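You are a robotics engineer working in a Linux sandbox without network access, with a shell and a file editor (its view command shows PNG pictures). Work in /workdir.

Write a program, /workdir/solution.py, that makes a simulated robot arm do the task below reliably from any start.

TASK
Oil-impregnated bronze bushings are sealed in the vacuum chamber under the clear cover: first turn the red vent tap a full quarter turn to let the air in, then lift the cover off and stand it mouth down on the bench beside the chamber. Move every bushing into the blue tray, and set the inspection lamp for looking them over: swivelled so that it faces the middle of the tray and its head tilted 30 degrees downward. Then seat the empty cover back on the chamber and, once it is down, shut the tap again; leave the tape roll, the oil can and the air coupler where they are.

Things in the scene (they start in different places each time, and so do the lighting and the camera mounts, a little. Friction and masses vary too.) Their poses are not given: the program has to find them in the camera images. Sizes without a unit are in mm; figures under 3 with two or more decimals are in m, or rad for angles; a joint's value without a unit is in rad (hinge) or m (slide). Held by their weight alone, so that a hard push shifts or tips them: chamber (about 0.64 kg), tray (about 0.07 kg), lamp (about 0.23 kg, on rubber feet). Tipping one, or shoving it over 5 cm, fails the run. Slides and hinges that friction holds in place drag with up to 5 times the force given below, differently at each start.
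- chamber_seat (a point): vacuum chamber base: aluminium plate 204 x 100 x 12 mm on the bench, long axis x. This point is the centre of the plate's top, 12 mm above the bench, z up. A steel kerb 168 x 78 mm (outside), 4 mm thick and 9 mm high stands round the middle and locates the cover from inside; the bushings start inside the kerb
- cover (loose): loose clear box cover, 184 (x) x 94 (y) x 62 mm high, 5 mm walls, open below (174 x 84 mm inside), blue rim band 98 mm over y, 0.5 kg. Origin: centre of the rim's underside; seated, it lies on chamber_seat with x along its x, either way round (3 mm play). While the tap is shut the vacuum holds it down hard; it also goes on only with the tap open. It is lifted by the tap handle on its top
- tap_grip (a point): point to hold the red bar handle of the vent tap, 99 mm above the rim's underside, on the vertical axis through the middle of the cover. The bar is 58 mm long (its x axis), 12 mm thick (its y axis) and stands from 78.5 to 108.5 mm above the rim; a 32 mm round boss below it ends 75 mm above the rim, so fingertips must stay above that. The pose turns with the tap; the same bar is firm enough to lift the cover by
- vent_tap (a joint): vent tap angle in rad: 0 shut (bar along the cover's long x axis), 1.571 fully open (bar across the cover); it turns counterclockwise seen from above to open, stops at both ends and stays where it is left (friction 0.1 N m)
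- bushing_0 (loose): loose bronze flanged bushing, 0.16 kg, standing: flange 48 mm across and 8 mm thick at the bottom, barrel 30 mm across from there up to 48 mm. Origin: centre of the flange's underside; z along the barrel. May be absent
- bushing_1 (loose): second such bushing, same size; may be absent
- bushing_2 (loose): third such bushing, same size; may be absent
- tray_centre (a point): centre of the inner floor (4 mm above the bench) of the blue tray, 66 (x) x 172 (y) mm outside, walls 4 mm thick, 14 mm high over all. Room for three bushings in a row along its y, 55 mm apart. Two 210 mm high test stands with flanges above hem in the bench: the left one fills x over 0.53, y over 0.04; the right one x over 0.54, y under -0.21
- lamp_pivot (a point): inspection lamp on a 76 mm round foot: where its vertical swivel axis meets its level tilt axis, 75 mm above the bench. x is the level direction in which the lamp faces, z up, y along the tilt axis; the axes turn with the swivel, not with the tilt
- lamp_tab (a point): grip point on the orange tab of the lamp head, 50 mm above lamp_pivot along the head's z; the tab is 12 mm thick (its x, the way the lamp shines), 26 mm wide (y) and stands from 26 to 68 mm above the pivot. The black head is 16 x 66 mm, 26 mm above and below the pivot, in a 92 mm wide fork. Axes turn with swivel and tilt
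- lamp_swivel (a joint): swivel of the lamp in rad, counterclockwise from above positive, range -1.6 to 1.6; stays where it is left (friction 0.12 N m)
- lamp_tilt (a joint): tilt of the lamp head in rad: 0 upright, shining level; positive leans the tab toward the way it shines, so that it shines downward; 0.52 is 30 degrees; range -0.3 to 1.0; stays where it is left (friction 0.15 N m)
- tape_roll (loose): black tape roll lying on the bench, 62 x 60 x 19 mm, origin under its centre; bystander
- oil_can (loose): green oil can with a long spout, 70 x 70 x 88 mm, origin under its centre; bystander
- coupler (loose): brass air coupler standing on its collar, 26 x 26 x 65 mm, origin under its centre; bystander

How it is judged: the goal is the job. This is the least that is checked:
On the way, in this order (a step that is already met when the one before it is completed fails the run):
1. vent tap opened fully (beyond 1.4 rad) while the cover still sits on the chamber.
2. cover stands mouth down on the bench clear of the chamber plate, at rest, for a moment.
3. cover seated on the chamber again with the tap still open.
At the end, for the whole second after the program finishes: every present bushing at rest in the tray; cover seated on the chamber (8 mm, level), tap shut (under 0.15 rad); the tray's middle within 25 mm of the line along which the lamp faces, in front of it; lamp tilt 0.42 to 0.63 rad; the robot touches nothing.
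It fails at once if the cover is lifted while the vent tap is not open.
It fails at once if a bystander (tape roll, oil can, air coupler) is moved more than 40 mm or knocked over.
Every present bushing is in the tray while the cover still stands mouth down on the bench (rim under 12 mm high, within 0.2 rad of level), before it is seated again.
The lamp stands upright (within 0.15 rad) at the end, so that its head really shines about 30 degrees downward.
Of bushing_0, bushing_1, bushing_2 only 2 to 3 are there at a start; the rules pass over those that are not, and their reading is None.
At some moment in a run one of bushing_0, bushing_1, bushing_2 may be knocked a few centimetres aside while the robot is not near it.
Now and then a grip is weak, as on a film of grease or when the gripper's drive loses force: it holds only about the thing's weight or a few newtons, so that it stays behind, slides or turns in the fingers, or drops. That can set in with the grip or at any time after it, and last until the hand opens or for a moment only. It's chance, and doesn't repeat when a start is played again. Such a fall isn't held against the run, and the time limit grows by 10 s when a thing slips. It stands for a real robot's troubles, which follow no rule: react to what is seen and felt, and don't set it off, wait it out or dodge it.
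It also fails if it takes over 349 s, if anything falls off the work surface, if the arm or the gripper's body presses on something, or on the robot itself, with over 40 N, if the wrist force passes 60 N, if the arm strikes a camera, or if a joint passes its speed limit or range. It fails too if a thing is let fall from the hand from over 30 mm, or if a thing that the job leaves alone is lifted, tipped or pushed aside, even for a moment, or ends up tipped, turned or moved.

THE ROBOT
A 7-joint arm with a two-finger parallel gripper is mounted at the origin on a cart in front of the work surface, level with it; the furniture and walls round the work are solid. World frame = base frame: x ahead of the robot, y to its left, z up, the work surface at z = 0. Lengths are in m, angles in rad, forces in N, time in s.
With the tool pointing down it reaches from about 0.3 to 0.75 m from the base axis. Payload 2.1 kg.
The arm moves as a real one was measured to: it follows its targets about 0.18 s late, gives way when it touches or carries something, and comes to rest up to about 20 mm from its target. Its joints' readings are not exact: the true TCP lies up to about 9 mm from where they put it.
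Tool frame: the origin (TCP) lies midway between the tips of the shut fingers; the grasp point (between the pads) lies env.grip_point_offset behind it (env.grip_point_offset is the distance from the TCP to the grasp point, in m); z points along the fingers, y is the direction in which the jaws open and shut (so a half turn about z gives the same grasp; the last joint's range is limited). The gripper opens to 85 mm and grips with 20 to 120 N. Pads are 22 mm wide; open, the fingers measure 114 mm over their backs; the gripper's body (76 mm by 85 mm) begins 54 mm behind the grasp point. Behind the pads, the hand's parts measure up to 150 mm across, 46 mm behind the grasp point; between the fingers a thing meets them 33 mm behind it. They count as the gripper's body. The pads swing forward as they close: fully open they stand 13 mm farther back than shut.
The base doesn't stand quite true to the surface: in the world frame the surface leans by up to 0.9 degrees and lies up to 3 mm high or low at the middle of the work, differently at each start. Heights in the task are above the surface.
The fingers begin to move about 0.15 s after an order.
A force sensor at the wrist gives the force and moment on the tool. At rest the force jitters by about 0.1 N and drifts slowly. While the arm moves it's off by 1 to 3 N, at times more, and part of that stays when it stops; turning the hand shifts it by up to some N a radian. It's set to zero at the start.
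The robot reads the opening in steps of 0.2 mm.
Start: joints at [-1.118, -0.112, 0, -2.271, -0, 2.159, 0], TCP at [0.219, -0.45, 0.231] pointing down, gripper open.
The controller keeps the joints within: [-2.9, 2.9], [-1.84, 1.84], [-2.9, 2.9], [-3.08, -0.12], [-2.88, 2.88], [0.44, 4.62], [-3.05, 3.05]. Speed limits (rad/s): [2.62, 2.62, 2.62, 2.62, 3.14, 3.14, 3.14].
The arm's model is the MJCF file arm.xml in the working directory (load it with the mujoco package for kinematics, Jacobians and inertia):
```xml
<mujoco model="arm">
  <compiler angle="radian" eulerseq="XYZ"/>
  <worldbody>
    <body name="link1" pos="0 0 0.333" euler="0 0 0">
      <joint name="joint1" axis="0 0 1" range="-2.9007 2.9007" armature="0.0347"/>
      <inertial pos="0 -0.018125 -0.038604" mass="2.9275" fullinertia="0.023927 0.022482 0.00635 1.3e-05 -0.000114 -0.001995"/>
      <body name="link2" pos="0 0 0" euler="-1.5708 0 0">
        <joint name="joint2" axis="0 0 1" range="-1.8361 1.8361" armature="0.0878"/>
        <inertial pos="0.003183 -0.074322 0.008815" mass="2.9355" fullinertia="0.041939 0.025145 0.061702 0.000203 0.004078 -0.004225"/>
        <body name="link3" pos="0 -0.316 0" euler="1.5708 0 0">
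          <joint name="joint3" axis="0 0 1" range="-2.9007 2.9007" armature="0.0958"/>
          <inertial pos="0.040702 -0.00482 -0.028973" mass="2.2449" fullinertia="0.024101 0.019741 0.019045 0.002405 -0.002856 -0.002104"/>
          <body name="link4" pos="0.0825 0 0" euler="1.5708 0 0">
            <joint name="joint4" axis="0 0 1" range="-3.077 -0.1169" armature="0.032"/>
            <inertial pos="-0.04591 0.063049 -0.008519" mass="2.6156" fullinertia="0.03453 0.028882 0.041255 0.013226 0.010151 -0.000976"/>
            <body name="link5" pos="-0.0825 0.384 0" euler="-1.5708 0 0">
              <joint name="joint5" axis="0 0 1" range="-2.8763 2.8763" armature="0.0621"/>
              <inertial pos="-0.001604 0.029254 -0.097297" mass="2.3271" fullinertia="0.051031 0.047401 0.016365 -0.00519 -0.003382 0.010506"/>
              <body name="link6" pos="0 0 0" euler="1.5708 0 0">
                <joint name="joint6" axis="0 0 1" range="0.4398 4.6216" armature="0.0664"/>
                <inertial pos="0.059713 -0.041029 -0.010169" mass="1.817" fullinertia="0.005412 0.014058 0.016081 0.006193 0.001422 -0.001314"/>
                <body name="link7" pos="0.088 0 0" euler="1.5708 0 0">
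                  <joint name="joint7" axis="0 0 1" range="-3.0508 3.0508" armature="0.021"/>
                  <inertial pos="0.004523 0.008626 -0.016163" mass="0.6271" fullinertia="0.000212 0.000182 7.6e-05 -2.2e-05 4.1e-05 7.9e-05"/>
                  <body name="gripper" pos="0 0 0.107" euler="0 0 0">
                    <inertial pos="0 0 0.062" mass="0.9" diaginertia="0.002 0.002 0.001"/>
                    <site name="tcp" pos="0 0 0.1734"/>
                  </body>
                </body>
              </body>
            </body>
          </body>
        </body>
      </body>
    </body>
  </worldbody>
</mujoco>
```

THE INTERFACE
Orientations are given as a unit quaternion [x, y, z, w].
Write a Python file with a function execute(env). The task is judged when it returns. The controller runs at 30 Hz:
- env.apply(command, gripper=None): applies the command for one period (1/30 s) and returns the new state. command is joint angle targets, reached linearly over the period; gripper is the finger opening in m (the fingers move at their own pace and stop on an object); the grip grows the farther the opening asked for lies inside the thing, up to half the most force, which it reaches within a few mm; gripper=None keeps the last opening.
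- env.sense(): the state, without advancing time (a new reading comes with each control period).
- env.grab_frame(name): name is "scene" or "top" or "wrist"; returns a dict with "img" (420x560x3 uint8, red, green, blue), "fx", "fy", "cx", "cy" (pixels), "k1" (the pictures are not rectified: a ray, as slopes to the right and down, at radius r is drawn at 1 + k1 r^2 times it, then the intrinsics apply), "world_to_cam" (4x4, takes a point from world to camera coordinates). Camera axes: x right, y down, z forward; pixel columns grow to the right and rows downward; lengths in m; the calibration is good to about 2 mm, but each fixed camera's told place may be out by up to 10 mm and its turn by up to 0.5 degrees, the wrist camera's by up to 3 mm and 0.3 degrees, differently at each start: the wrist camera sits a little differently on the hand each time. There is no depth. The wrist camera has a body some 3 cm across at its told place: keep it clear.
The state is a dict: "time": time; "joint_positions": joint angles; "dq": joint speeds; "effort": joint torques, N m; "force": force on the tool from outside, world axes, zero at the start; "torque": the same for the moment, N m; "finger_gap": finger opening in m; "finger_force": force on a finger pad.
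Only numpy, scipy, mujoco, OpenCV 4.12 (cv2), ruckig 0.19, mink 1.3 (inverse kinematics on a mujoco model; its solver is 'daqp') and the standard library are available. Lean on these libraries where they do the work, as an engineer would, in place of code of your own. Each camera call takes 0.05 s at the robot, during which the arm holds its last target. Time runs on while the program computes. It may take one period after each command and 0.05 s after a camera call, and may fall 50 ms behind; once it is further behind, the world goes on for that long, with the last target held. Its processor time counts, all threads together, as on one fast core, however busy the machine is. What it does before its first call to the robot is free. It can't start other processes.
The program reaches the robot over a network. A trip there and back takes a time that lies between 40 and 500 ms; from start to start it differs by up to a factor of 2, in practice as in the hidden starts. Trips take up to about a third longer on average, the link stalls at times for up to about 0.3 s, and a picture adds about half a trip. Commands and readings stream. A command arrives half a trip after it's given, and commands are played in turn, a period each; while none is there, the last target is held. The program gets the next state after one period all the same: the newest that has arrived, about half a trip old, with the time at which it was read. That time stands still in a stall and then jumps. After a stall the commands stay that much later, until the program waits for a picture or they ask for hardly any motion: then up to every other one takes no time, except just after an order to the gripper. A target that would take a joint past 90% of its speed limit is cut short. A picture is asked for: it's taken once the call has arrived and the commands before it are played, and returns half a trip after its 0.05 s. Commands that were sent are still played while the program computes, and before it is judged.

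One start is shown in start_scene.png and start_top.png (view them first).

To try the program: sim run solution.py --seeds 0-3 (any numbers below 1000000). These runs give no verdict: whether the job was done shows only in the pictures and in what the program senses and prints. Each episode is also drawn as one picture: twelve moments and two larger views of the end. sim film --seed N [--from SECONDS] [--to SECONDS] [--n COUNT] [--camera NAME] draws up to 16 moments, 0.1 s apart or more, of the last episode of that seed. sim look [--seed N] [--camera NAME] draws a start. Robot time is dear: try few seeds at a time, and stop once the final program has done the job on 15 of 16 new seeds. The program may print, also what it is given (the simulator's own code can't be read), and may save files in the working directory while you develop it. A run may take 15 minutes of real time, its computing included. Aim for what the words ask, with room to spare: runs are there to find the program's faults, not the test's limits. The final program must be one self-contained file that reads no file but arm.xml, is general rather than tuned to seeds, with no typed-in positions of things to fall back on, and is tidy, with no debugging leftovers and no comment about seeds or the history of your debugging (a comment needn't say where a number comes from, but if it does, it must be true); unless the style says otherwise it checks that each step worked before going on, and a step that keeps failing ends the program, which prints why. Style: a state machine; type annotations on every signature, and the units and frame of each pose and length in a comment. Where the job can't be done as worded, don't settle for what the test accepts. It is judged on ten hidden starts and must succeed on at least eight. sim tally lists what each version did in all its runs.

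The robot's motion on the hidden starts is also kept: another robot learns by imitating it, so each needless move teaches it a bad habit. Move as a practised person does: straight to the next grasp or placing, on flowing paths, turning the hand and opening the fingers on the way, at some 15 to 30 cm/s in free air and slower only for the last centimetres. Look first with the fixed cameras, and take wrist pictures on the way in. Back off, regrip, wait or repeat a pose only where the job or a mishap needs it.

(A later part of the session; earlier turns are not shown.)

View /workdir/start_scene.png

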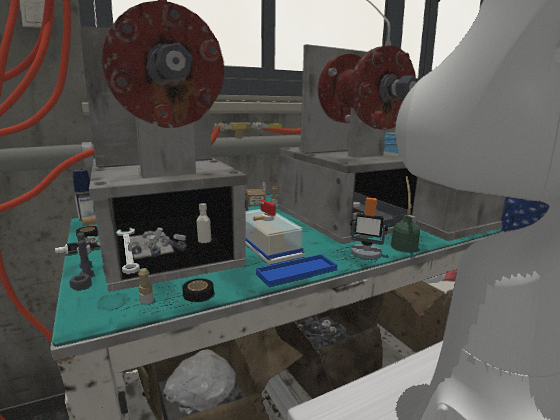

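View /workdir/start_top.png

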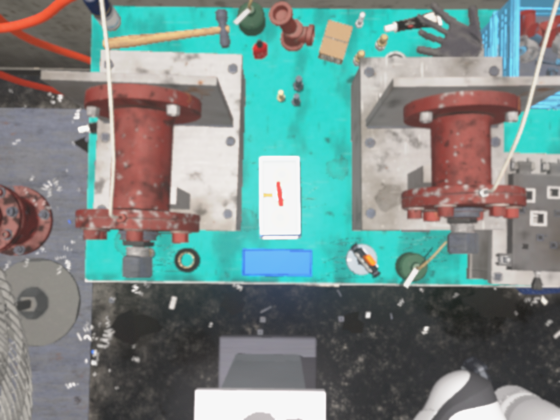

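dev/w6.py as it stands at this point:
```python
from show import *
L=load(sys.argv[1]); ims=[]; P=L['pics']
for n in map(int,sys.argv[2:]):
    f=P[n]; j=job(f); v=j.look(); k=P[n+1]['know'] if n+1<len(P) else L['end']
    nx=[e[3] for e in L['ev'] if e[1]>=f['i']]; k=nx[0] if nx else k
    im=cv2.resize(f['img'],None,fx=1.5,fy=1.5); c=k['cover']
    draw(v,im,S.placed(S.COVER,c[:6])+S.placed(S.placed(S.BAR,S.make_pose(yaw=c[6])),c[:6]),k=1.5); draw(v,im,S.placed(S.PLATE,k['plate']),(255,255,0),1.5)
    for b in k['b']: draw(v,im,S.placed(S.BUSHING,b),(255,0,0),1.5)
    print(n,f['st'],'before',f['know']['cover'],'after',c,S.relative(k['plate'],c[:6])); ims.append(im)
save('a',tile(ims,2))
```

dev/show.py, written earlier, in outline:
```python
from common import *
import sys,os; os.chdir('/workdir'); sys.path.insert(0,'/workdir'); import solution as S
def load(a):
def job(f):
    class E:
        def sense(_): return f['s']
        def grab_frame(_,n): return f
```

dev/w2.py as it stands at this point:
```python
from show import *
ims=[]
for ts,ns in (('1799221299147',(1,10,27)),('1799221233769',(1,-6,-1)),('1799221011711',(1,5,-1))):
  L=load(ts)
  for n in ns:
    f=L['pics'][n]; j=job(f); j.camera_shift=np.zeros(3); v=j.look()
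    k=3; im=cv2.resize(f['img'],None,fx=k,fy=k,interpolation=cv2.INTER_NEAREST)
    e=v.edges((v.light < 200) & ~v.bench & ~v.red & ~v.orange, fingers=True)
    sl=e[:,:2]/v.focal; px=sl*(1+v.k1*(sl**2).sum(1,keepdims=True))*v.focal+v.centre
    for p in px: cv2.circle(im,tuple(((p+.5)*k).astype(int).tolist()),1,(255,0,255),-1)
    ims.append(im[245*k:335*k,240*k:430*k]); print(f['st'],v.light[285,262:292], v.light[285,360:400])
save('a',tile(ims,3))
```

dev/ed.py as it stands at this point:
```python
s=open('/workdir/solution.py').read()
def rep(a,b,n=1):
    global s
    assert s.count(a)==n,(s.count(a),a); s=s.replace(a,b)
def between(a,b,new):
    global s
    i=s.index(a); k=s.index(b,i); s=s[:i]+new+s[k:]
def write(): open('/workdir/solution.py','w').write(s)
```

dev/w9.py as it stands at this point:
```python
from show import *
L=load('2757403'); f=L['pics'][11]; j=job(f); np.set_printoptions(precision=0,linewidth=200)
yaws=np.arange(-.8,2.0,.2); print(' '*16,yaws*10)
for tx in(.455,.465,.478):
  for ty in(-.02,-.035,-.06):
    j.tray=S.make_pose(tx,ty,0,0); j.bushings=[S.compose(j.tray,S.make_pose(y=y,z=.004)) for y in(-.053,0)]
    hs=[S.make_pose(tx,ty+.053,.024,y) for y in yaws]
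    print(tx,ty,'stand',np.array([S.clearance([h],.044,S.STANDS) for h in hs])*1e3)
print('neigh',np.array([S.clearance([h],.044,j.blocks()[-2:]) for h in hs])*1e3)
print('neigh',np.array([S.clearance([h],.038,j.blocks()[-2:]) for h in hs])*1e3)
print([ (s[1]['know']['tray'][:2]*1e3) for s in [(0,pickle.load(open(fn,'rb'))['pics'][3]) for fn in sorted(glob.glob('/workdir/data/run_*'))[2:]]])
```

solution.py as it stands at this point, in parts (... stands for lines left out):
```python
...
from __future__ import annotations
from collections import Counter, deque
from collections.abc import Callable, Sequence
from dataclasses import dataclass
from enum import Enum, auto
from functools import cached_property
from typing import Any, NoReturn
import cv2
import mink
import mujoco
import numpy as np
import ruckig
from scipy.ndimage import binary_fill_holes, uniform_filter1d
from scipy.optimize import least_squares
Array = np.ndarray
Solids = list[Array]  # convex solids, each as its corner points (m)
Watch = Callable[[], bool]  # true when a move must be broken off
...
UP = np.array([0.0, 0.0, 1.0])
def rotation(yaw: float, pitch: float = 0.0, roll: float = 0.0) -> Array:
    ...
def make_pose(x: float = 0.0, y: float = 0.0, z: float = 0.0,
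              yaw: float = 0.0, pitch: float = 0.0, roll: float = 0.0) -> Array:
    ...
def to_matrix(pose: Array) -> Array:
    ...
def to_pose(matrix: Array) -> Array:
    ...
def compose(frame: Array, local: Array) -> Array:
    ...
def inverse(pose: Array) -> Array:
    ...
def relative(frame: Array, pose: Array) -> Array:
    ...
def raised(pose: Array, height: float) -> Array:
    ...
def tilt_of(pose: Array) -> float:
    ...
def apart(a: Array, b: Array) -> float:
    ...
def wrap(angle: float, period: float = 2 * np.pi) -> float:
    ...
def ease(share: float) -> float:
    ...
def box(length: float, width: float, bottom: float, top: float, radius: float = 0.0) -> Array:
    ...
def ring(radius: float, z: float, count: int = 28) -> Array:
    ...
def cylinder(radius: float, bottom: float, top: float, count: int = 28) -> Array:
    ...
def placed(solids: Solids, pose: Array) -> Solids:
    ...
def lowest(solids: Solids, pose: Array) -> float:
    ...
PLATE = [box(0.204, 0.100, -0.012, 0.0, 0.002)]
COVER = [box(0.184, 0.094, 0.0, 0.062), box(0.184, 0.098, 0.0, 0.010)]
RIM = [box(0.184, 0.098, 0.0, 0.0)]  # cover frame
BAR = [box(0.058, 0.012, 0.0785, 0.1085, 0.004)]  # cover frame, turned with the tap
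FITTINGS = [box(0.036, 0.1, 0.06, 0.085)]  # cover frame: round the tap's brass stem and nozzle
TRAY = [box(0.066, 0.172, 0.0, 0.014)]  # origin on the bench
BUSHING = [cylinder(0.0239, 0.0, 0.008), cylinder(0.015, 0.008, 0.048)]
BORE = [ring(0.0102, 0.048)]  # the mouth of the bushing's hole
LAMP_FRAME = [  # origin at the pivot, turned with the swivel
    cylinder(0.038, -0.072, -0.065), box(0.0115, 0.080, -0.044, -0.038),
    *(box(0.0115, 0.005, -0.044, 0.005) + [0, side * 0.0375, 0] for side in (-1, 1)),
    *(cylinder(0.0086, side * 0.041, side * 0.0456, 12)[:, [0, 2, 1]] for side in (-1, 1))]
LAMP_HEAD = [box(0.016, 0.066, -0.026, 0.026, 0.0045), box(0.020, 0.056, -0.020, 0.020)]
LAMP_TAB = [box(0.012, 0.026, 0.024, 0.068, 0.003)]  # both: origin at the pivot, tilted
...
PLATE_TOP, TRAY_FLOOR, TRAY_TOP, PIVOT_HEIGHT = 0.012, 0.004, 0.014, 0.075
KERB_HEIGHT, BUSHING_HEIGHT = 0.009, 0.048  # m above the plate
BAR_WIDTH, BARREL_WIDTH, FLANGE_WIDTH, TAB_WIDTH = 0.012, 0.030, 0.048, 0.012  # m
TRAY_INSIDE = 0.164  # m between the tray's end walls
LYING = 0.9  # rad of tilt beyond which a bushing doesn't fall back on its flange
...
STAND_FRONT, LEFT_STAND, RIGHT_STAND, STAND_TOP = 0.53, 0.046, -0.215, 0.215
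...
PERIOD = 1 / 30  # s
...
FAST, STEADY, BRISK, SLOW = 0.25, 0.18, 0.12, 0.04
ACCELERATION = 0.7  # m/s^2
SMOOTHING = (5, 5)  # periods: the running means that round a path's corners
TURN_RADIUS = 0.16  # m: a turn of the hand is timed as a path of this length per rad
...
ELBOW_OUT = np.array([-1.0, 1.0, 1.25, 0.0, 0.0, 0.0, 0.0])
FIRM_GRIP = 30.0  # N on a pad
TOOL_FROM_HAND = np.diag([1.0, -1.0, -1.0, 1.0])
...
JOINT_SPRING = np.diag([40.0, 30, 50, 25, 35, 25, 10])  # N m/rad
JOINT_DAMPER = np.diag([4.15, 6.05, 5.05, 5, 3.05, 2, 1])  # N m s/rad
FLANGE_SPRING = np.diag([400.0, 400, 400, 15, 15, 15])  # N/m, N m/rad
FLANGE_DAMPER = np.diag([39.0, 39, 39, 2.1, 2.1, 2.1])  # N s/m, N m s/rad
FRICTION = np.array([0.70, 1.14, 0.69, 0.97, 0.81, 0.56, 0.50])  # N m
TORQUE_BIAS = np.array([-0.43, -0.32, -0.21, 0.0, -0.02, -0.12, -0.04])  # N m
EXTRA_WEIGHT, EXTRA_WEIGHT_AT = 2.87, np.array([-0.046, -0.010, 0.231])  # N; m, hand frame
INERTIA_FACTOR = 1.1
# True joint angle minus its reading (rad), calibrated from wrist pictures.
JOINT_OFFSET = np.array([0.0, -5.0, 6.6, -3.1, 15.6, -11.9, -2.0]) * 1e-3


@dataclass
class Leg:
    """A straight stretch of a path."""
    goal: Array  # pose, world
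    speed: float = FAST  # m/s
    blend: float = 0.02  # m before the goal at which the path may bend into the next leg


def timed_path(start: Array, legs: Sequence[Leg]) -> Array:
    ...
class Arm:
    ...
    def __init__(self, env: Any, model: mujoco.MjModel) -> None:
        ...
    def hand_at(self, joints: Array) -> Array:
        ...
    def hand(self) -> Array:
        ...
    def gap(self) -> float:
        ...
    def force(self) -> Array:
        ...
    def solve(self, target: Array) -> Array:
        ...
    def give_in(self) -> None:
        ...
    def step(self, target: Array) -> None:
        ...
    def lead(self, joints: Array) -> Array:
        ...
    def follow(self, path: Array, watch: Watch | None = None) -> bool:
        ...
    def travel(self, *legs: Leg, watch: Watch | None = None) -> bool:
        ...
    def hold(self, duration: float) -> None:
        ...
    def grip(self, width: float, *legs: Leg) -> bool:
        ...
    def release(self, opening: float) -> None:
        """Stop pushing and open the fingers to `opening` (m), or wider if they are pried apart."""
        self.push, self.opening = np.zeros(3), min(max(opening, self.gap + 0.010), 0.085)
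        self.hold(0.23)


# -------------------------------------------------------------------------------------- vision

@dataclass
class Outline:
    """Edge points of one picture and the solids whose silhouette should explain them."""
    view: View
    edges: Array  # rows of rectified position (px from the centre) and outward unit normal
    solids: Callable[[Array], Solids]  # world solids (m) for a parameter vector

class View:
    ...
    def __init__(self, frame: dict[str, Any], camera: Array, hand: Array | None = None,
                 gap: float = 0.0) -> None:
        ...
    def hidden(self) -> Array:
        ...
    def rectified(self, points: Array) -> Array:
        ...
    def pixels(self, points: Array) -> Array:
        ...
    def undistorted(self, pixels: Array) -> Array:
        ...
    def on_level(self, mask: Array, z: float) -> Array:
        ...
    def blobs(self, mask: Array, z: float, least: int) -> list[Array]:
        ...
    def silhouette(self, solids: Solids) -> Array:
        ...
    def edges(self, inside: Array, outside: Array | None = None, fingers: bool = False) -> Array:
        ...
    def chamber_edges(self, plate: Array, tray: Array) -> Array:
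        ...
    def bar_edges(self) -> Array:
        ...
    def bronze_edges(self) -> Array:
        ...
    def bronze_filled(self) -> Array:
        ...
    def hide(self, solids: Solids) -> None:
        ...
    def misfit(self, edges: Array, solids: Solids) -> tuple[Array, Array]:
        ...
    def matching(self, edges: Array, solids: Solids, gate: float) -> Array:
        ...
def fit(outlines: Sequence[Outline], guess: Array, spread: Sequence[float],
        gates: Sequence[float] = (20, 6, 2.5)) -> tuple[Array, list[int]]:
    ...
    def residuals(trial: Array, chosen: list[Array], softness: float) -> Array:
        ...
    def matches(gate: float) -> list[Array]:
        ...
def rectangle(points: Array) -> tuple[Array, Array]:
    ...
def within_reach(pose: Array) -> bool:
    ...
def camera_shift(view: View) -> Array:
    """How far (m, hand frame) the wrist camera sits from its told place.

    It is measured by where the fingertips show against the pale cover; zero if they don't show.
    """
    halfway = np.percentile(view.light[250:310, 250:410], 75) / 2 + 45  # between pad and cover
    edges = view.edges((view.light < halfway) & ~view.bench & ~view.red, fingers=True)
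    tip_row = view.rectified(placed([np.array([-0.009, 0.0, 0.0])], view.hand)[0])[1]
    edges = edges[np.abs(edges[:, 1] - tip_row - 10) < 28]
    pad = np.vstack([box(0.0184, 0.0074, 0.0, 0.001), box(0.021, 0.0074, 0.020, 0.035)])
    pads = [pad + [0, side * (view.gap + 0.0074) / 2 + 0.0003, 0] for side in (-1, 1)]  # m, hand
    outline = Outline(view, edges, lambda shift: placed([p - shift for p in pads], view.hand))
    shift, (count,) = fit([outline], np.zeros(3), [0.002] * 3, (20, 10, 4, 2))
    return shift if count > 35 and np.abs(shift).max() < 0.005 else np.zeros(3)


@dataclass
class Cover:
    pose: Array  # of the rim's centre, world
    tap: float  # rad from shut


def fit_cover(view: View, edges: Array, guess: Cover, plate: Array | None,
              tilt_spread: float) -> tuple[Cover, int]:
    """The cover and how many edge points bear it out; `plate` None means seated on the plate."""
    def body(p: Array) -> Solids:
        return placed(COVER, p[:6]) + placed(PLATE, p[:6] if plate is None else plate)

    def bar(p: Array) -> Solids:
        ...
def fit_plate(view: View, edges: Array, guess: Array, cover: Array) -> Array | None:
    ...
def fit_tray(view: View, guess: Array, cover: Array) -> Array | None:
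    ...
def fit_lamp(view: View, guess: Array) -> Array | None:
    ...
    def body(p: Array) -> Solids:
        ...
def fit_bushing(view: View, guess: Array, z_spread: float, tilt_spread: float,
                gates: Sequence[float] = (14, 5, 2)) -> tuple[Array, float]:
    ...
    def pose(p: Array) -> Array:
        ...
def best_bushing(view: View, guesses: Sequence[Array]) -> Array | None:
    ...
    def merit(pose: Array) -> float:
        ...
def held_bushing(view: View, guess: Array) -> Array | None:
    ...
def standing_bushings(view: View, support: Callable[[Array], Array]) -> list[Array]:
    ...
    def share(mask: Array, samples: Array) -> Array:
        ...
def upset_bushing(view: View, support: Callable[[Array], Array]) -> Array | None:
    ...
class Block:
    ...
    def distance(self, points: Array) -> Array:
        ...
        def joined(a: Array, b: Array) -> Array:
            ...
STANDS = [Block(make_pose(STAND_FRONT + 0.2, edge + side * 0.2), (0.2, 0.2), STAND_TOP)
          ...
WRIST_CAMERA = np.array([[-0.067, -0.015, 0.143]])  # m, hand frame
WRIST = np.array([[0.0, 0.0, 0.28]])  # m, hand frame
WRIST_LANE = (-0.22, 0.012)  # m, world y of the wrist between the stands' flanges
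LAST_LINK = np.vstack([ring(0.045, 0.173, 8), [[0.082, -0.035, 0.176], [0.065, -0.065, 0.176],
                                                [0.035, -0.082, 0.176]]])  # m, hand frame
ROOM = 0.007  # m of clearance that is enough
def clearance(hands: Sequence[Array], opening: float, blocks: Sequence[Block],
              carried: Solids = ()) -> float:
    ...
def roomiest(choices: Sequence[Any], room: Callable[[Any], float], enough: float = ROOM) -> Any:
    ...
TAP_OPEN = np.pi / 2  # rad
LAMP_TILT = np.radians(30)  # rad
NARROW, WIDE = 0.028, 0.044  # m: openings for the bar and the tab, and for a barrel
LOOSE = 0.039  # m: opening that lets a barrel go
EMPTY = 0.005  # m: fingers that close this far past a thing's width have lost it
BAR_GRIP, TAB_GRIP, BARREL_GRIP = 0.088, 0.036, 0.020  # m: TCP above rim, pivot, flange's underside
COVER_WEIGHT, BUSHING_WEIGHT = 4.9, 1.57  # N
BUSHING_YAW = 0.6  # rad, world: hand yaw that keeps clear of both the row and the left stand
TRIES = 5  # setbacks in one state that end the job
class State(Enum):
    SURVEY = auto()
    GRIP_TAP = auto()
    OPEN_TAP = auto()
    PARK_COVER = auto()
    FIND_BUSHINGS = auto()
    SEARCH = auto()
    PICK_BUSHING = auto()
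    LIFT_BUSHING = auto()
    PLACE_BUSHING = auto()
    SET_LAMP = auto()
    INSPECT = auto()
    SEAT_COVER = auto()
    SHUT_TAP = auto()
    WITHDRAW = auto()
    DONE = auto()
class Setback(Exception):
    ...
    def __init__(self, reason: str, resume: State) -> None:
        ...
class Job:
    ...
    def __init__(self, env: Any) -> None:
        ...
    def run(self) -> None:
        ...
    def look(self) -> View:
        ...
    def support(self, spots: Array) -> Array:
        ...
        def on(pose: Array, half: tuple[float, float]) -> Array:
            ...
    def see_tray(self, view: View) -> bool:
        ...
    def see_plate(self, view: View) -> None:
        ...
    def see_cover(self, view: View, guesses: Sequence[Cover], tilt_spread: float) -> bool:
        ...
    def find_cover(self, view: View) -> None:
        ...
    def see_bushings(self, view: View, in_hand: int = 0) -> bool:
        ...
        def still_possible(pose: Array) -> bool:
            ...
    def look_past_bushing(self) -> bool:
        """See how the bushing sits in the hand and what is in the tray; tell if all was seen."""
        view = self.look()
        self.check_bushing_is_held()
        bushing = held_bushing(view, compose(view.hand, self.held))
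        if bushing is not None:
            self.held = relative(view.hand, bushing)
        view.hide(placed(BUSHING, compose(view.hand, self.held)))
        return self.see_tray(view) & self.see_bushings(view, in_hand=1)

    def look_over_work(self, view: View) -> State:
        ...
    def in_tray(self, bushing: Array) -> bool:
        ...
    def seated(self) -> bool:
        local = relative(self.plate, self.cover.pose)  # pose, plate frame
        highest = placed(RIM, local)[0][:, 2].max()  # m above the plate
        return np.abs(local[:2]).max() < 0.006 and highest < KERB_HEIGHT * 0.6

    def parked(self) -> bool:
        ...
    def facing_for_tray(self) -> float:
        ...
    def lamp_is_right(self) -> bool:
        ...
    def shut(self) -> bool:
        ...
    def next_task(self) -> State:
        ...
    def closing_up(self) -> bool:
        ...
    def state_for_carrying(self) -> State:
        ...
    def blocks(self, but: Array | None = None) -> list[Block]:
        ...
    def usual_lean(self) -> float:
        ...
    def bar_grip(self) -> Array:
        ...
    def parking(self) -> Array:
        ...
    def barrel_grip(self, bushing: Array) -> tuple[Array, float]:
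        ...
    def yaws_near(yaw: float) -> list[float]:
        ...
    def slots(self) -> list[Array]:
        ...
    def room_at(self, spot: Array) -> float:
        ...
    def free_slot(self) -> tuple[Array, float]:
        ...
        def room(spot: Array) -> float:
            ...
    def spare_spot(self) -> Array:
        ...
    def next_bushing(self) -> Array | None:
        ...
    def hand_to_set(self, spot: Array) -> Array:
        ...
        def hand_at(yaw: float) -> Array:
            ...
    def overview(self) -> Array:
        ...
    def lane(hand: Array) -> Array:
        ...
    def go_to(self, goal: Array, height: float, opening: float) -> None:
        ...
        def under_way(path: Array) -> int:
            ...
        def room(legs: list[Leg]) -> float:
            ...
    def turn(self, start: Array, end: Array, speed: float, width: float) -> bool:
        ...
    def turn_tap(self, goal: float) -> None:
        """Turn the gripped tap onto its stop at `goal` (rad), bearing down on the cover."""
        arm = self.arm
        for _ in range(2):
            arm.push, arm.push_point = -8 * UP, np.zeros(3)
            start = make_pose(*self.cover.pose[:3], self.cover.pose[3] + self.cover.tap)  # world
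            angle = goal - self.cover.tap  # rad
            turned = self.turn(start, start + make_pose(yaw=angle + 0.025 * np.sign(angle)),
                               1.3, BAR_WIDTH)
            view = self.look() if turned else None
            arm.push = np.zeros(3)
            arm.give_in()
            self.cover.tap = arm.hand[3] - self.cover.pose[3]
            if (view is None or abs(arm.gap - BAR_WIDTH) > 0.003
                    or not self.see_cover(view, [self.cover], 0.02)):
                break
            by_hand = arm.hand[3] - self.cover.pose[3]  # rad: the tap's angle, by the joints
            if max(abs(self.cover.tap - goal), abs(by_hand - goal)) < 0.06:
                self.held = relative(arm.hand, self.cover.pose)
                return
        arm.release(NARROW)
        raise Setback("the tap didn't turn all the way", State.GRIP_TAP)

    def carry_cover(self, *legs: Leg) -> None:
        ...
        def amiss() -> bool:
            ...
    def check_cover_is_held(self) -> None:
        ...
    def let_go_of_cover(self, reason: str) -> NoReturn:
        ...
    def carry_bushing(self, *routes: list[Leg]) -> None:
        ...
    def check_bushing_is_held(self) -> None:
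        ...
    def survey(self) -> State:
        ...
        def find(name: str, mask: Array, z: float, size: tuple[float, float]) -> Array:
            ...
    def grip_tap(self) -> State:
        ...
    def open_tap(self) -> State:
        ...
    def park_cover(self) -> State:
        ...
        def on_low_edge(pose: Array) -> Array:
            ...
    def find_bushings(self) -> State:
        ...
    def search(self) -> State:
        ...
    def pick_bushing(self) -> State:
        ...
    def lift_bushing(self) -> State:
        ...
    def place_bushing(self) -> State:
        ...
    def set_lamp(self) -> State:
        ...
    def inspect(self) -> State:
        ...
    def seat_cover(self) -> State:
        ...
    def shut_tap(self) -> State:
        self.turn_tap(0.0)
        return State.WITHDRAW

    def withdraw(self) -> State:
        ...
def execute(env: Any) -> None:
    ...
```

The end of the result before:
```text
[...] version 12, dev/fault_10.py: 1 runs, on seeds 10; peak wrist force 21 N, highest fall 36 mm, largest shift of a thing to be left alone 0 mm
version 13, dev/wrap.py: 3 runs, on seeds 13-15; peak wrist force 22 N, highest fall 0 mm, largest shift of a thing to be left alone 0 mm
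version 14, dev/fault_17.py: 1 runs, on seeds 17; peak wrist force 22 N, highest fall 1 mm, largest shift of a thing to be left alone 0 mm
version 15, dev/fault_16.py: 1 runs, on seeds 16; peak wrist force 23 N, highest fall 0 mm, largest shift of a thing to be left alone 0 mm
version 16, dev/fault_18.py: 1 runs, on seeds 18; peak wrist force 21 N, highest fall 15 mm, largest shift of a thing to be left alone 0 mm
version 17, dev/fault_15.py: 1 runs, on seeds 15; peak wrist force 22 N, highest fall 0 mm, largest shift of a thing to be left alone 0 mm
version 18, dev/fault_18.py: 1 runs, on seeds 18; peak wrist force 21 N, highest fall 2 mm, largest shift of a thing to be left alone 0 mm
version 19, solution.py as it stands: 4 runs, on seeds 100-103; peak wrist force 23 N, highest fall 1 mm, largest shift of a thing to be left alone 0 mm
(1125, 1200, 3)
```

```bash
cd /workdir; sim run solution.py --seeds 104-107 | grep -v drawn
```

```text
seed 104: ran (44.93 s, 0.3 s of it while the program computed)
  peaks (forces smoothed over 0.04 s; joint_speed as a share of its limit): {'wrist_N': 21.45, 'joint_speed': 0.61}
  printed:
    Done: 2 bushings in the tray, lamp set, chamber shut.
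seed 105: ran (51.47 s, 0.6 s of it while the program computed)
  peaks (forces smoothed over 0.04 s; joint_speed as a share of its limit): {'wrist_N': 21.52, 'joint_speed': 0.56}
  printed:
    Done: 3 bushings in the tray, lamp set, chamber shut.
seed 106: ran (67.48 s, 0.19 s of it while the program computed)
  peaks (forces smoothed over 0.04 s; joint_speed as a share of its limit): {'wrist_N': 20.73, 'joint_speed': 0.52}
  printed:
    43.0 s, WITHDRAW: the chamber isn't shut
    48.7 s, WITHDRAW: the chamber isn't shut
    54.4 s, WITHDRAW: the chamber isn't shut
    60.4 s, WITHDRAW: the chamber isn't shut
    66.1 s, WITHDRAW: the chamber isn't shut
    Giving up: WITHDRAW failed 5 times.
seed 107: ran (43.65 s, 0.33 s of it while the program computed)
  peaks (forces smoothed over 0.04 s; joint_speed as a share of its limit): {'wrist_N': 23.17, 'joint_speed': 0.53}
  printed:
    Done: 2 bushings in the tray, lamp set, chamber shut.
4 run
```

```bash
cd /workdir; sim run dev/wrap.py --seeds 106 | grep -v drawn; cd dev; python show.py -1 | cut -c1-160 | tail -14; python w6.py -1 11 12 13 14
```

View /workdir/pics/a.png

```text
seed 106: ran (67.54 s, 0.41 s of it while the program computed)
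  peaks (forces smoothed over 0.04 s; joint_speed as a share of its limit): {'wrist_N': 20.76, 'joint_speed': 0.52}
  printed:
    43.0 s, WITHDRAW: the chamber isn't shut
    48.6 s, WITHDRAW: the chamber isn't shut
    54.4 s, WITHDRAW: the chamber isn't shut
    60.3 s, WITHDRAW: the chamber isn't shut
    66.1 s, WITHDRAW: the chamber isn't shut
    Giving up: WITHDRAW failed 5 times.
    data/run_1799223913496.pkl shift [ 0.004   0.0002 -0.0017]
1 run
 40.8 shut_tap       [ 0.66  -0.048  0.099 -0.042  0.139  0.001] err [ 3.  -4.6 -0.1 -1.5 -5.4 -3.3] F [ 0.3 -2.   8.3] gap 10.8
 43.0 withdraw       [ 0.558 -0.059  0.258  0.002  0.003  0.001] err [-0.1  2.  -2.5  1.6  2.6  1.4] F [-0.9  0.2  0.4] gap 28.1
 44.5 grip_tap       [ 0.671 -0.054  0.183 -0.004  0.152  0.004] err [ 1.2  0.2  0.9  0.6 -1.   3.6] F [-0.4 -0.2  0.1] gap 28.1
 46.6 shut_tap       [ 0.659 -0.047  0.099 -0.016  0.145  0.001] err [ 0.4  0.  -0.8 -3.2 -0.5  3.7] F [ 0.  -0.2  8.4] gap 10.8
 48.6 withdraw       [ 0.558 -0.059  0.258  0.001  0.003  0.001] err [-0.1  2.  -2.5  1.4  2.5  1.4] F [-0.3  0.1  0.7] gap 28.1
 50.1 grip_tap       [ 0.671 -0.054  0.183  0.009  0.152  0.004] err [ 1.2  0.3  0.7  0.7 -1.   3.6] F [-0.3  0.1  0.1] gap 28.1
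 52.3 shut_tap       [ 0.66  -0.047  0.099 -0.052  0.145  0.   ] err [ 0.4 -0.1 -0.8  7.8 -0.2  1.9] F [-0.  -0.7  8.1] gap 10.8
 54.4 withdraw       [ 0.558 -0.059  0.258  0.002  0.002  0.001] err [-0.1  1.8 -2.4  1.6  2.5  1.5] F [-0.6  0.1  0.5] gap 28.1
 55.9 grip_tap       [ 0.671 -0.054  0.184 -0.01   0.152  0.004] err [ 1.2  0.1  1.   0.6 -1.   3.6] F [-0.2  0.   0.5] gap 28.1
 58.1 shut_tap       [ 0.66  -0.047  0.099 -0.024  0.145  0.002] err [ 0.4 -0.  -0.7 -3.2 -0.5  3.5] F [0.1 0.2 8.2] gap 10.8
 60.3 withdraw       [ 0.558 -0.059  0.258  0.002  0.002  0.001] err [-0.1  2.  -2.2  1.6  2.5  0.9] F [-0.5 -0.2  0.3] gap 28.1
 61.8 grip_tap       [ 0.672 -0.053  0.183  0.009  0.152  0.004] err [ 1.2  0.4  0.6  0.8 -0.9  3.6] F [-0.5  0.1  0.4] gap 28.1
 64.0 shut_tap       [ 0.66  -0.046  0.099 -0.059  0.146  0.   ] err [ 0.4 -0.1 -0.8  7.8 -0.2  1.9] F [-0.2 -0.5  8.2] gap 10.8
 66.1 withdraw       [ 0.558 -0.059  0.257  0.002  0.003  0.002] err [-0.1  2.  -2.5  1.8  2.6  1.5] F [-0.3  0.1  0. ] gap 28.1
11 seat_cover before [ 0.6559 -0.0448  0.0396 -0.0073 -0.     -0.      1.5705] after [ 0.6579 -0.0437  0.0122 -0.0082 -0.0144  0.0051  1.5802] [ 0.002   0.0011 -0.0004 -0.0009 -0.0144  0.0051]
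12 seat_cover before [ 0.6559 -0.0448  0.0116 -0.0073 -0.     -0.      1.5808] after [ 0.6579 -0.0437  0.0122 -0.0082 -0.0144  0.0051  1.5802] [ 0.002   0.0011 -0.0004 -0.0009 -0.0144  0.0051]
13 shut_tap before [ 0.6579 -0.0437  0.0122 -0.0082 -0.0144  0.0051  1.5802] after [ 0.6614 -0.0473  0.0115 -0.035  -0.0089 -0.0027  0.0027] [ 0.0055 -0.0025 -0.0011 -0.0277 -0.0089 -0.0027]
14 withdraw before [ 0.6614 -0.0473  0.0115 -0.035  -0.0089 -0.0027  0.0027] after [ 0.6582 -0.0502  0.0179 -0.0325 -0.0026 -0.0203  0.0027] [ 0.0023 -0.0054  0.0053 -0.0252 -0.0026 -0.0203]
```

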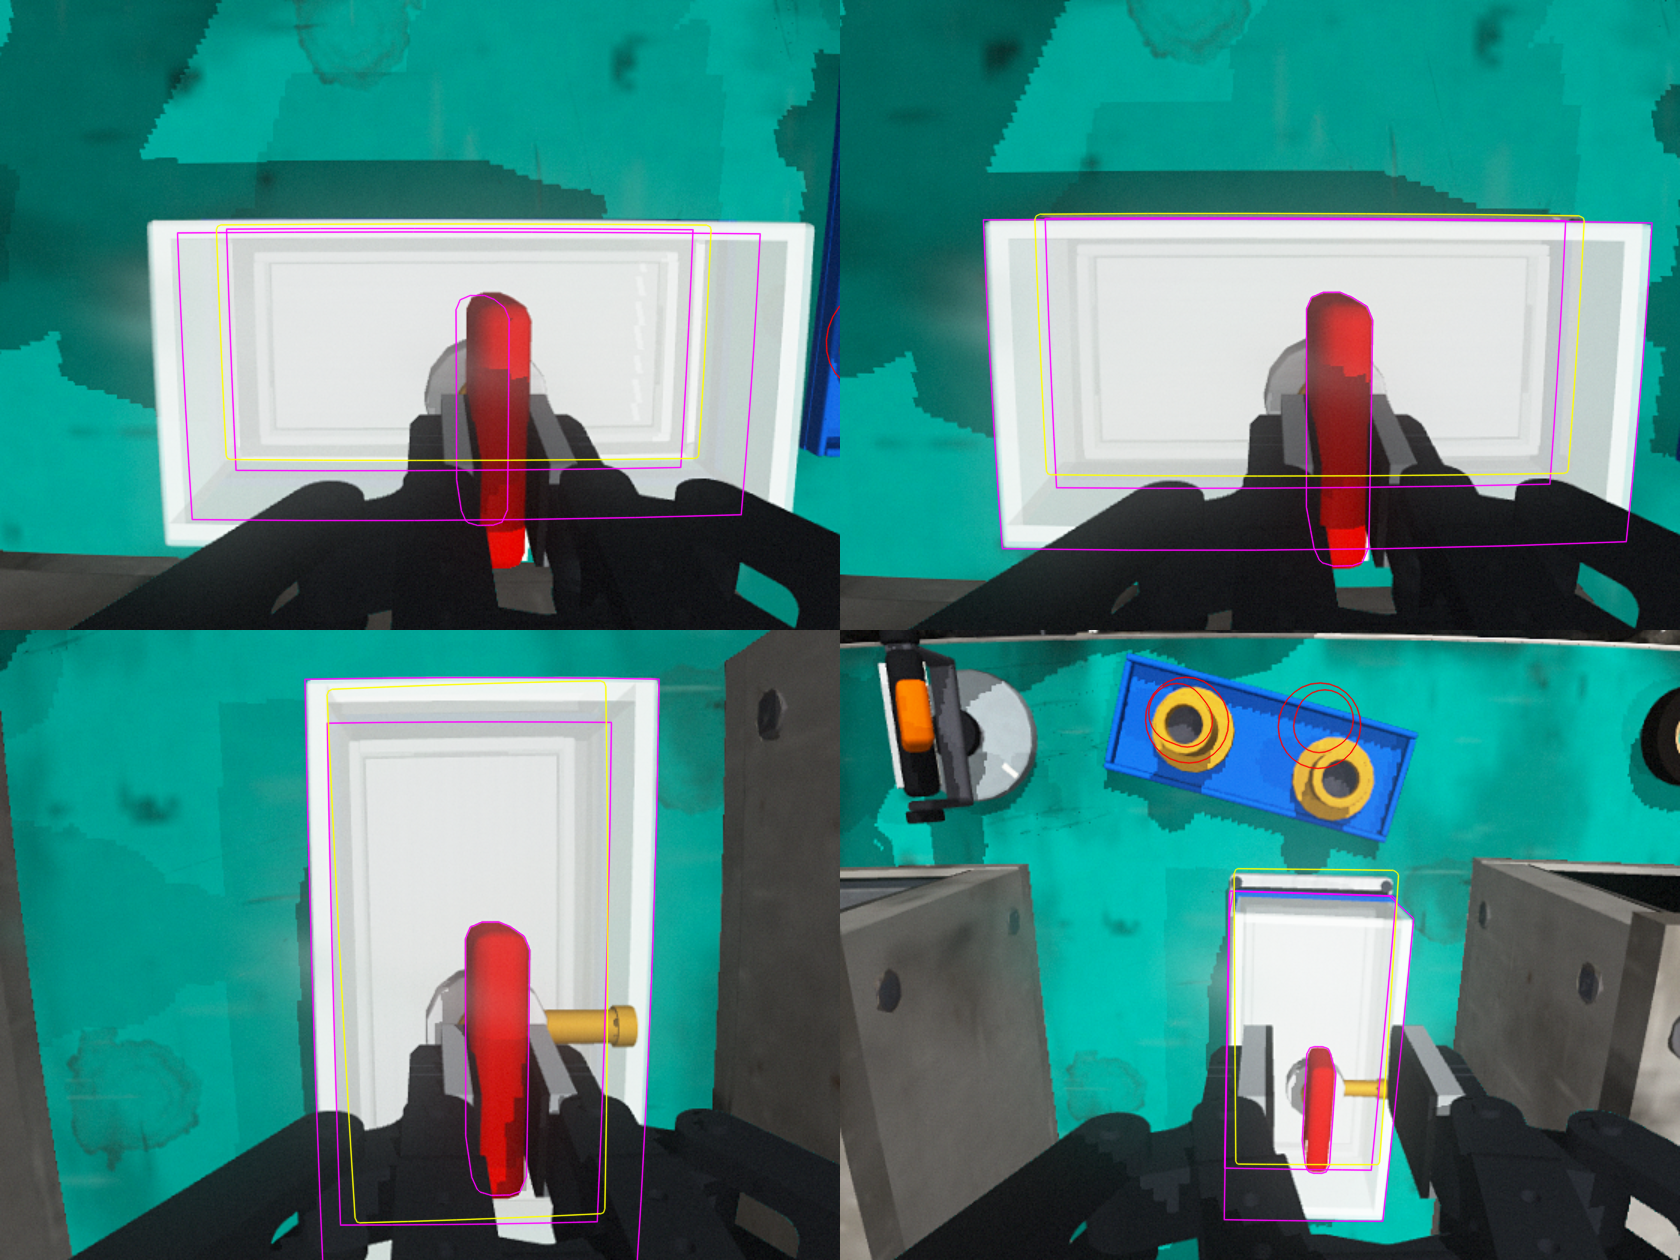

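```bash
cd /workdir/dev; cat > w2.py <<'E'
from show import *
ims=[]
L=load('3913496')
for n,f in enumerate(L['pics']):
    if f['st'] not in('grip_tap',) or n>18: continue
    j=job(f); j.camera_shift=np.zeros(3); v=j.look(); sh=S.camera_shift(v); print(n,sh*1e3)
    k=4; im=cv2.resize(f['img'],None,fx=k,fy=k,interpolation=cv2.INTER_NEAREST)
    h=np.percentile(v.light[250:310, 250:410], 75) / 2 + 45; print(h)
    e=v.edges((v.light < h) & ~v.bench & ~v.red, fingers=True)
    sl=e[:,:2]/v.focal; px=sl*(1+v.k1*(sl**2).sum(1,keepdims=True))*v.focal+v.centre
    for p in px: cv2.circle(im,tuple(((p+.5)*k).astype(int).tolist()),1,(255,0,255),-1)
    pad = np.vstack([S.box(0.0184, 0.0074, 0.0, 0.001), S.box(0.021, 0.0074, 0.020, 0.035)])
    for s,c in((sh,(0,255,0)),(0*sh,(255,255,0))): draw(v,im,S.placed([pad+[0,sd*(v.gap+.0074)/2+.0003,0]-s for sd in(-1,1)],v.hand),c,k)
    ims.append(im[235*k:335*k,230*k:440*k])
save('a',tile(ims,2))
for fn in sorted(glob.glob('/workdir/data/run_*'))[10:]:
    L=pickle.load(open(fn,'rb')); print((L['pics'][-1]['shift']*1e3).round(1),[((job(f).arm.hand-L['log'][f['i']-1][2])[:2]*1e3).round(1) for f in L['pics'] if f['st'] in('open_tap','shut_tap')][:2])
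E
python w2.py
```

View /workdir/pics/a.png

```text
1 [ 4.0129  0.2254 -1.7293]
164.0
10 [-1.0091  0.1016 -0.8765]
156.0
15 [ 4.0766  0.2228 -1.0969]
164.0
18 [ 3.9563  0.2244 -1.032 ]
164.0
[-1.5 -0.5 -1.2] [array([ 0.7, -0. ]), array([0.3, 0.8])]
[-1.2 -0.7 -0.4] [array([ 1.3, -0.6])]
[-1.2 -0.7 -0.5] [array([ 1.3, -0.6]), array([-0. ,  1.8])]
[-2.6  2.5  1. ] [array([ 0.7, -0. ])]
[-2.9 -0.2 -0.2] [array([-0.1,  1.3]), array([0.3, 0. ])]
[-0.   0.7 -2. ] [array([-0.3,  1.9])]
[-2.6  2.5  1. ] [array([ 0.7, -0. ]), array([0.8, 0.3])]
[-1.1 -1.  -1.7] [array([ 0.8, -0.4]), array([0.9, 0.9])]
[-2.6 -0.3  0.1] [array([0.3, 1.3]), array([-1.2,  0.2])]
[-0.7  3.1 -1.8] [array([-0.9,  0.9]), array([ 0.8, -1.4])]
[ 0.6  1.1 -2.1] [array([-0.2,  0.5]), array([ 0.7, -0.5])]
[-2.5  1.  -2.1] [array([0.9, 1.3]), array([0.3, 0.7])]
[-2.7  0.1 -2.5] [array([-0.1,  1.6]), array([-0.4, -1. ])]
[-0.9  3.1 -1.3] [array([-0.6,  0.7]), array([ 0.5, -1.2])]
[-2.7  0.1 -2.4] [array([-0. ,  1.5]), array([-0. , -0.9])]
[ 4.   0.2 -1.7] [array([-3. ,  4.1]), array([ 3.1, -4.6])]
```

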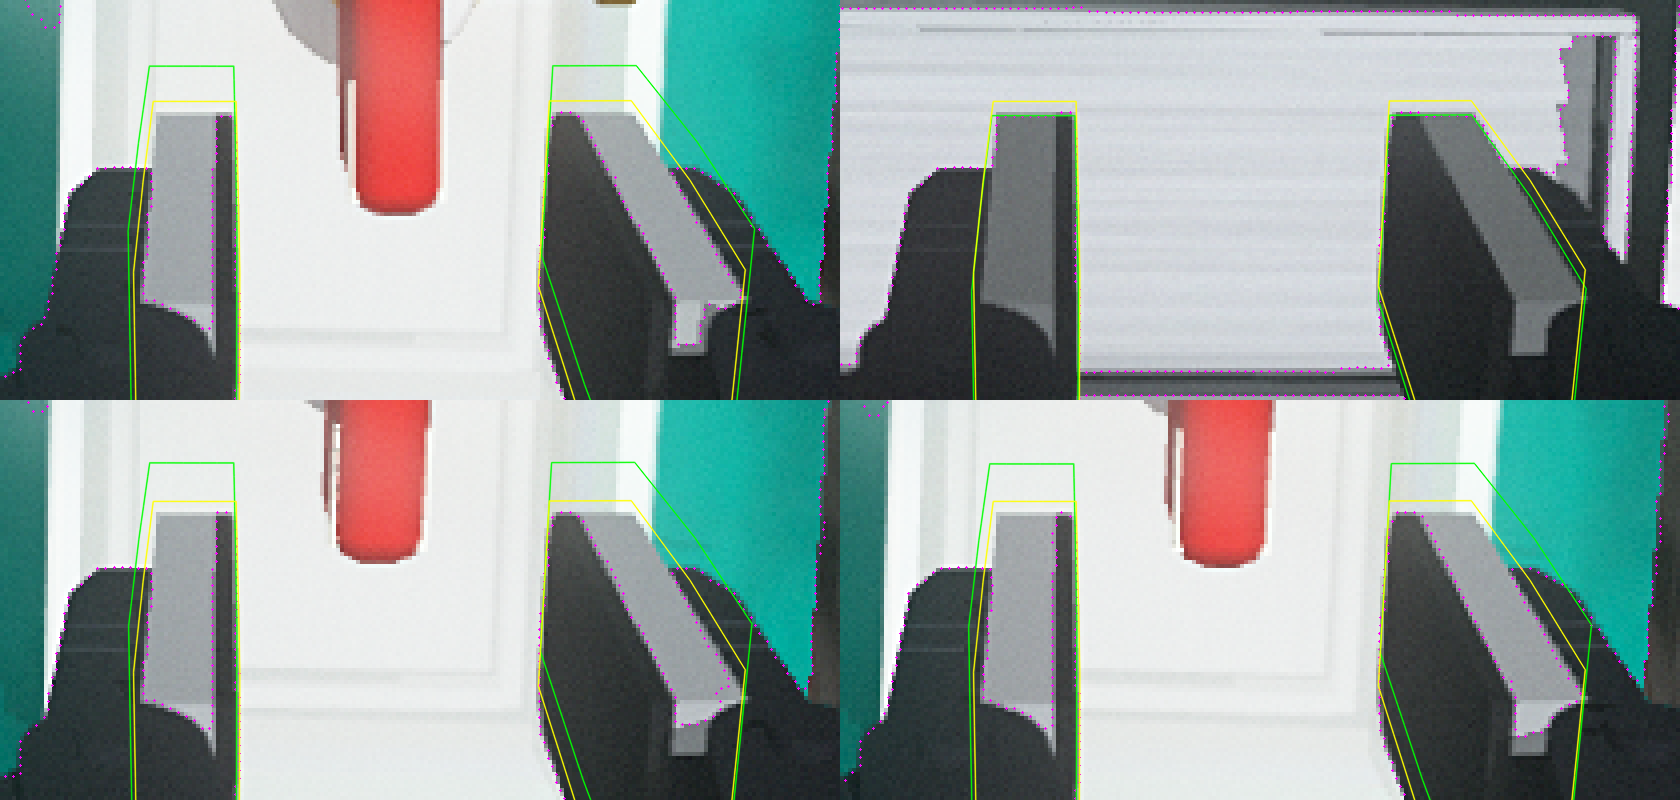

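```bash
cd /workdir/dev; cat > edit20.py <<'E'
from ed import *
between('''    halfway = np.percentile''','''@dataclass
class Cover''','''    pad = np.vstack([box(0.0184, 0.0074, 0.0, 0.001), box(0.021, 0.0074, 0.020, 0.035)])
    pads = [pad + [0, side * (view.gap + 0.0074) / 2 + 0.0003, 0] for side in (-1, 1)]  # m, hand
    tip_row = view.rectified(placed([np.array([-0.009, 0.0, 0.0])], view.hand)[0])[1]  # px
    cover_light = np.percentile(view.light[250:310, 250:410], 75)

    def fitted(darker: float) -> tuple[Array, int]:
        """The shift and its support, if the pads are this share of the cover's light or less."""
        edges = view.edges((view.light < darker * cover_light) & ~view.bench & ~view.red,
                           fingers=True)
        edges = edges[np.abs(edges[:, 1] - tip_row - 10) < 28]
        outline = Outline(view, edges, lambda shift: placed([p - shift for p in pads], view.hand))
        shift, (count,) = fit([outline], np.zeros(3), [0.002] * 3, (20, 10, 4, 2))
        on_tips = (view.matching(edges, outline.solids(shift), 1.5)[:, 3] < -0.9).sum()
        return shift, count if on_tips >= 8 and np.abs(shift).max() < 0.005 else 0

    shift, count = max(map(fitted, (0.66, 0.77, 0.88)), key=lambda result: result[1])
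    return shift if count > 30 else np.zeros(3)


''')
rep("np.abs(local[:2]).max() < 0.006 and highest","np.abs(local[:2]).max() < 0.008 and highest")
rep('''        self.turn_tap(0.0)
''','''        self.turn_tap(0.0)
        if not self.seated():
            self.let_go_of_cover("the cover has come off its seat")
''')
rep('''        view = self.look()
        if not self.see_cover(view, [self.cover], 0.008) or not self.shut():
            raise Setback("the chamber isn't shut", State.GRIP_TAP)
''','''        view, close_up = self.look(), self.cover.pose  # pose, world: surer than any from up here
        in_place = (self.see_cover(view, [self.cover], 0.008)
                    and apart(self.cover.pose, close_up) < 0.008)
        self.cover.pose = close_up
        if not in_place or not self.shut():
            raise Setback("the chamber isn't shut", State.GRIP_TAP)
''')
write()
E
python edit20.py; cat > w13.py <<'E'
from show import *
import time,types
src=open('/workdir/solution.py').read().replace("    shift, count = max(map(fitted","    print([(np.round(s*1e3,1).tolist(),int(c)) for s,c in map(fitted,(.66,.77,.88))],end=' ')\n    shift, count = max(map(fitted")
M=types.ModuleType('m'); sys.modules['m']=M; exec(src,M.__dict__); done=set()
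for fn in sorted(glob.glob('/workdir/data/run_*')):
    L=pickle.load(open(fn,'rb')); f=L['pics'][1]; key=round(f['fx'],3),round(f['know']['plate'][0],3)
    if key in done: continue
    done.add(key); j=job(f); j.camera_shift=np.zeros(3); v=j.look(); print((M.camera_shift(v)*1e3).round(1))
E
python w13.py;  awk 'length>100{print FILENAME":"FNR": "length}' ../solution.py
```

```text
[([-3.0, -0.7, -1.0], 55), ([-3.1, -0.8, -0.4], 59), ([-3.2, -0.8, 0.1], 61)] [-3.2 -0.8  0.1]
[([-2.6, 2.1, -0.9], 61), ([-2.5, 2.1, -1.0], 59), ([-2.3, 2.1, -1.0], 59)] [-2.6  2.1 -0.9]
[([-3.3, -0.1, -0.9], 54), ([-3.1, -0.1, -0.5], 56), ([-3.2, -0.1, 0.0], 58)] [-3.2 -0.1  0. ]
[([-1.3, -0.1, -1.2], 61), ([-1.5, -0.2, -0.7], 61), ([-1.7, -0.2, -0.3], 63)] [-1.7 -0.2 -0.3]
[([-0.9, 2.6, -2.0], 58), ([-1.0, 2.6, -1.7], 58), ([-1.3, 2.4, -0.9], 58)] [-0.9  2.6 -2. ]
[([1.2, 1.1, 0.5], 67), ([1.0, 1.0, 1.1], 69), ([0.9, 1.0, 1.2], 70)] [0.9 1.  1.2]
[([-1.5, 0.7, -2.0], 58), ([-1.5, 0.6, -1.4], 60), ([3.6, 0.7, -1.1], 0)] [-1.5  0.6 -1.4]
[([-2.0, 1.4, -1.2], 64), ([-2.0, 1.4, -1.2], 64), ([-2.1, 1.4, -1.0], 61)] [-2.   1.4 -1.2]
[([-1.2, -0.7, -0.5], 60), ([-1.5, -0.8, 0.3], 62), ([-2.0, -0.8, 1.8], 51)] [-1.5 -0.8  0.3]
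[([-2.6, 2.5, 0.9], 58), ([-2.7, 2.5, 1.1], 57), ([-3.3, 2.3, 2.8], 60)] [-3.3  2.3  2.8]
[([-2.9, -0.2, -0.3], 54), ([-3.3, -0.3, 0.7], 56), ([-3.4, -0.3, 1.0], 55)] [-3.3 -0.3  0.7]
[([-0.0, 0.7, -2.2], 63), ([-0.0, 0.7, -1.9], 68), ([0.0, 0.7, -1.7], 66)] [-0.   0.7 -1.9]
[([-1.0, -1.0, -1.9], 59), ([-1.3, -1.1, -1.1], 62), ([-1.4, -1.1, -0.6], 63)] [-1.4 -1.1 -0.6]
[([-0.8, 3.1, -1.5], 67), ([-0.8, 3.2, -1.5], 66), ([3.9, 3.2, -0.8], 0)] [-0.8  3.1 -1.5]
[([4.0, 0.2, -1.5], 0), ([-1.1, 0.1, -0.4], 60), ([-1.1, 0.1, 0.3], 67)] [-1.1  0.1  0.3]
```

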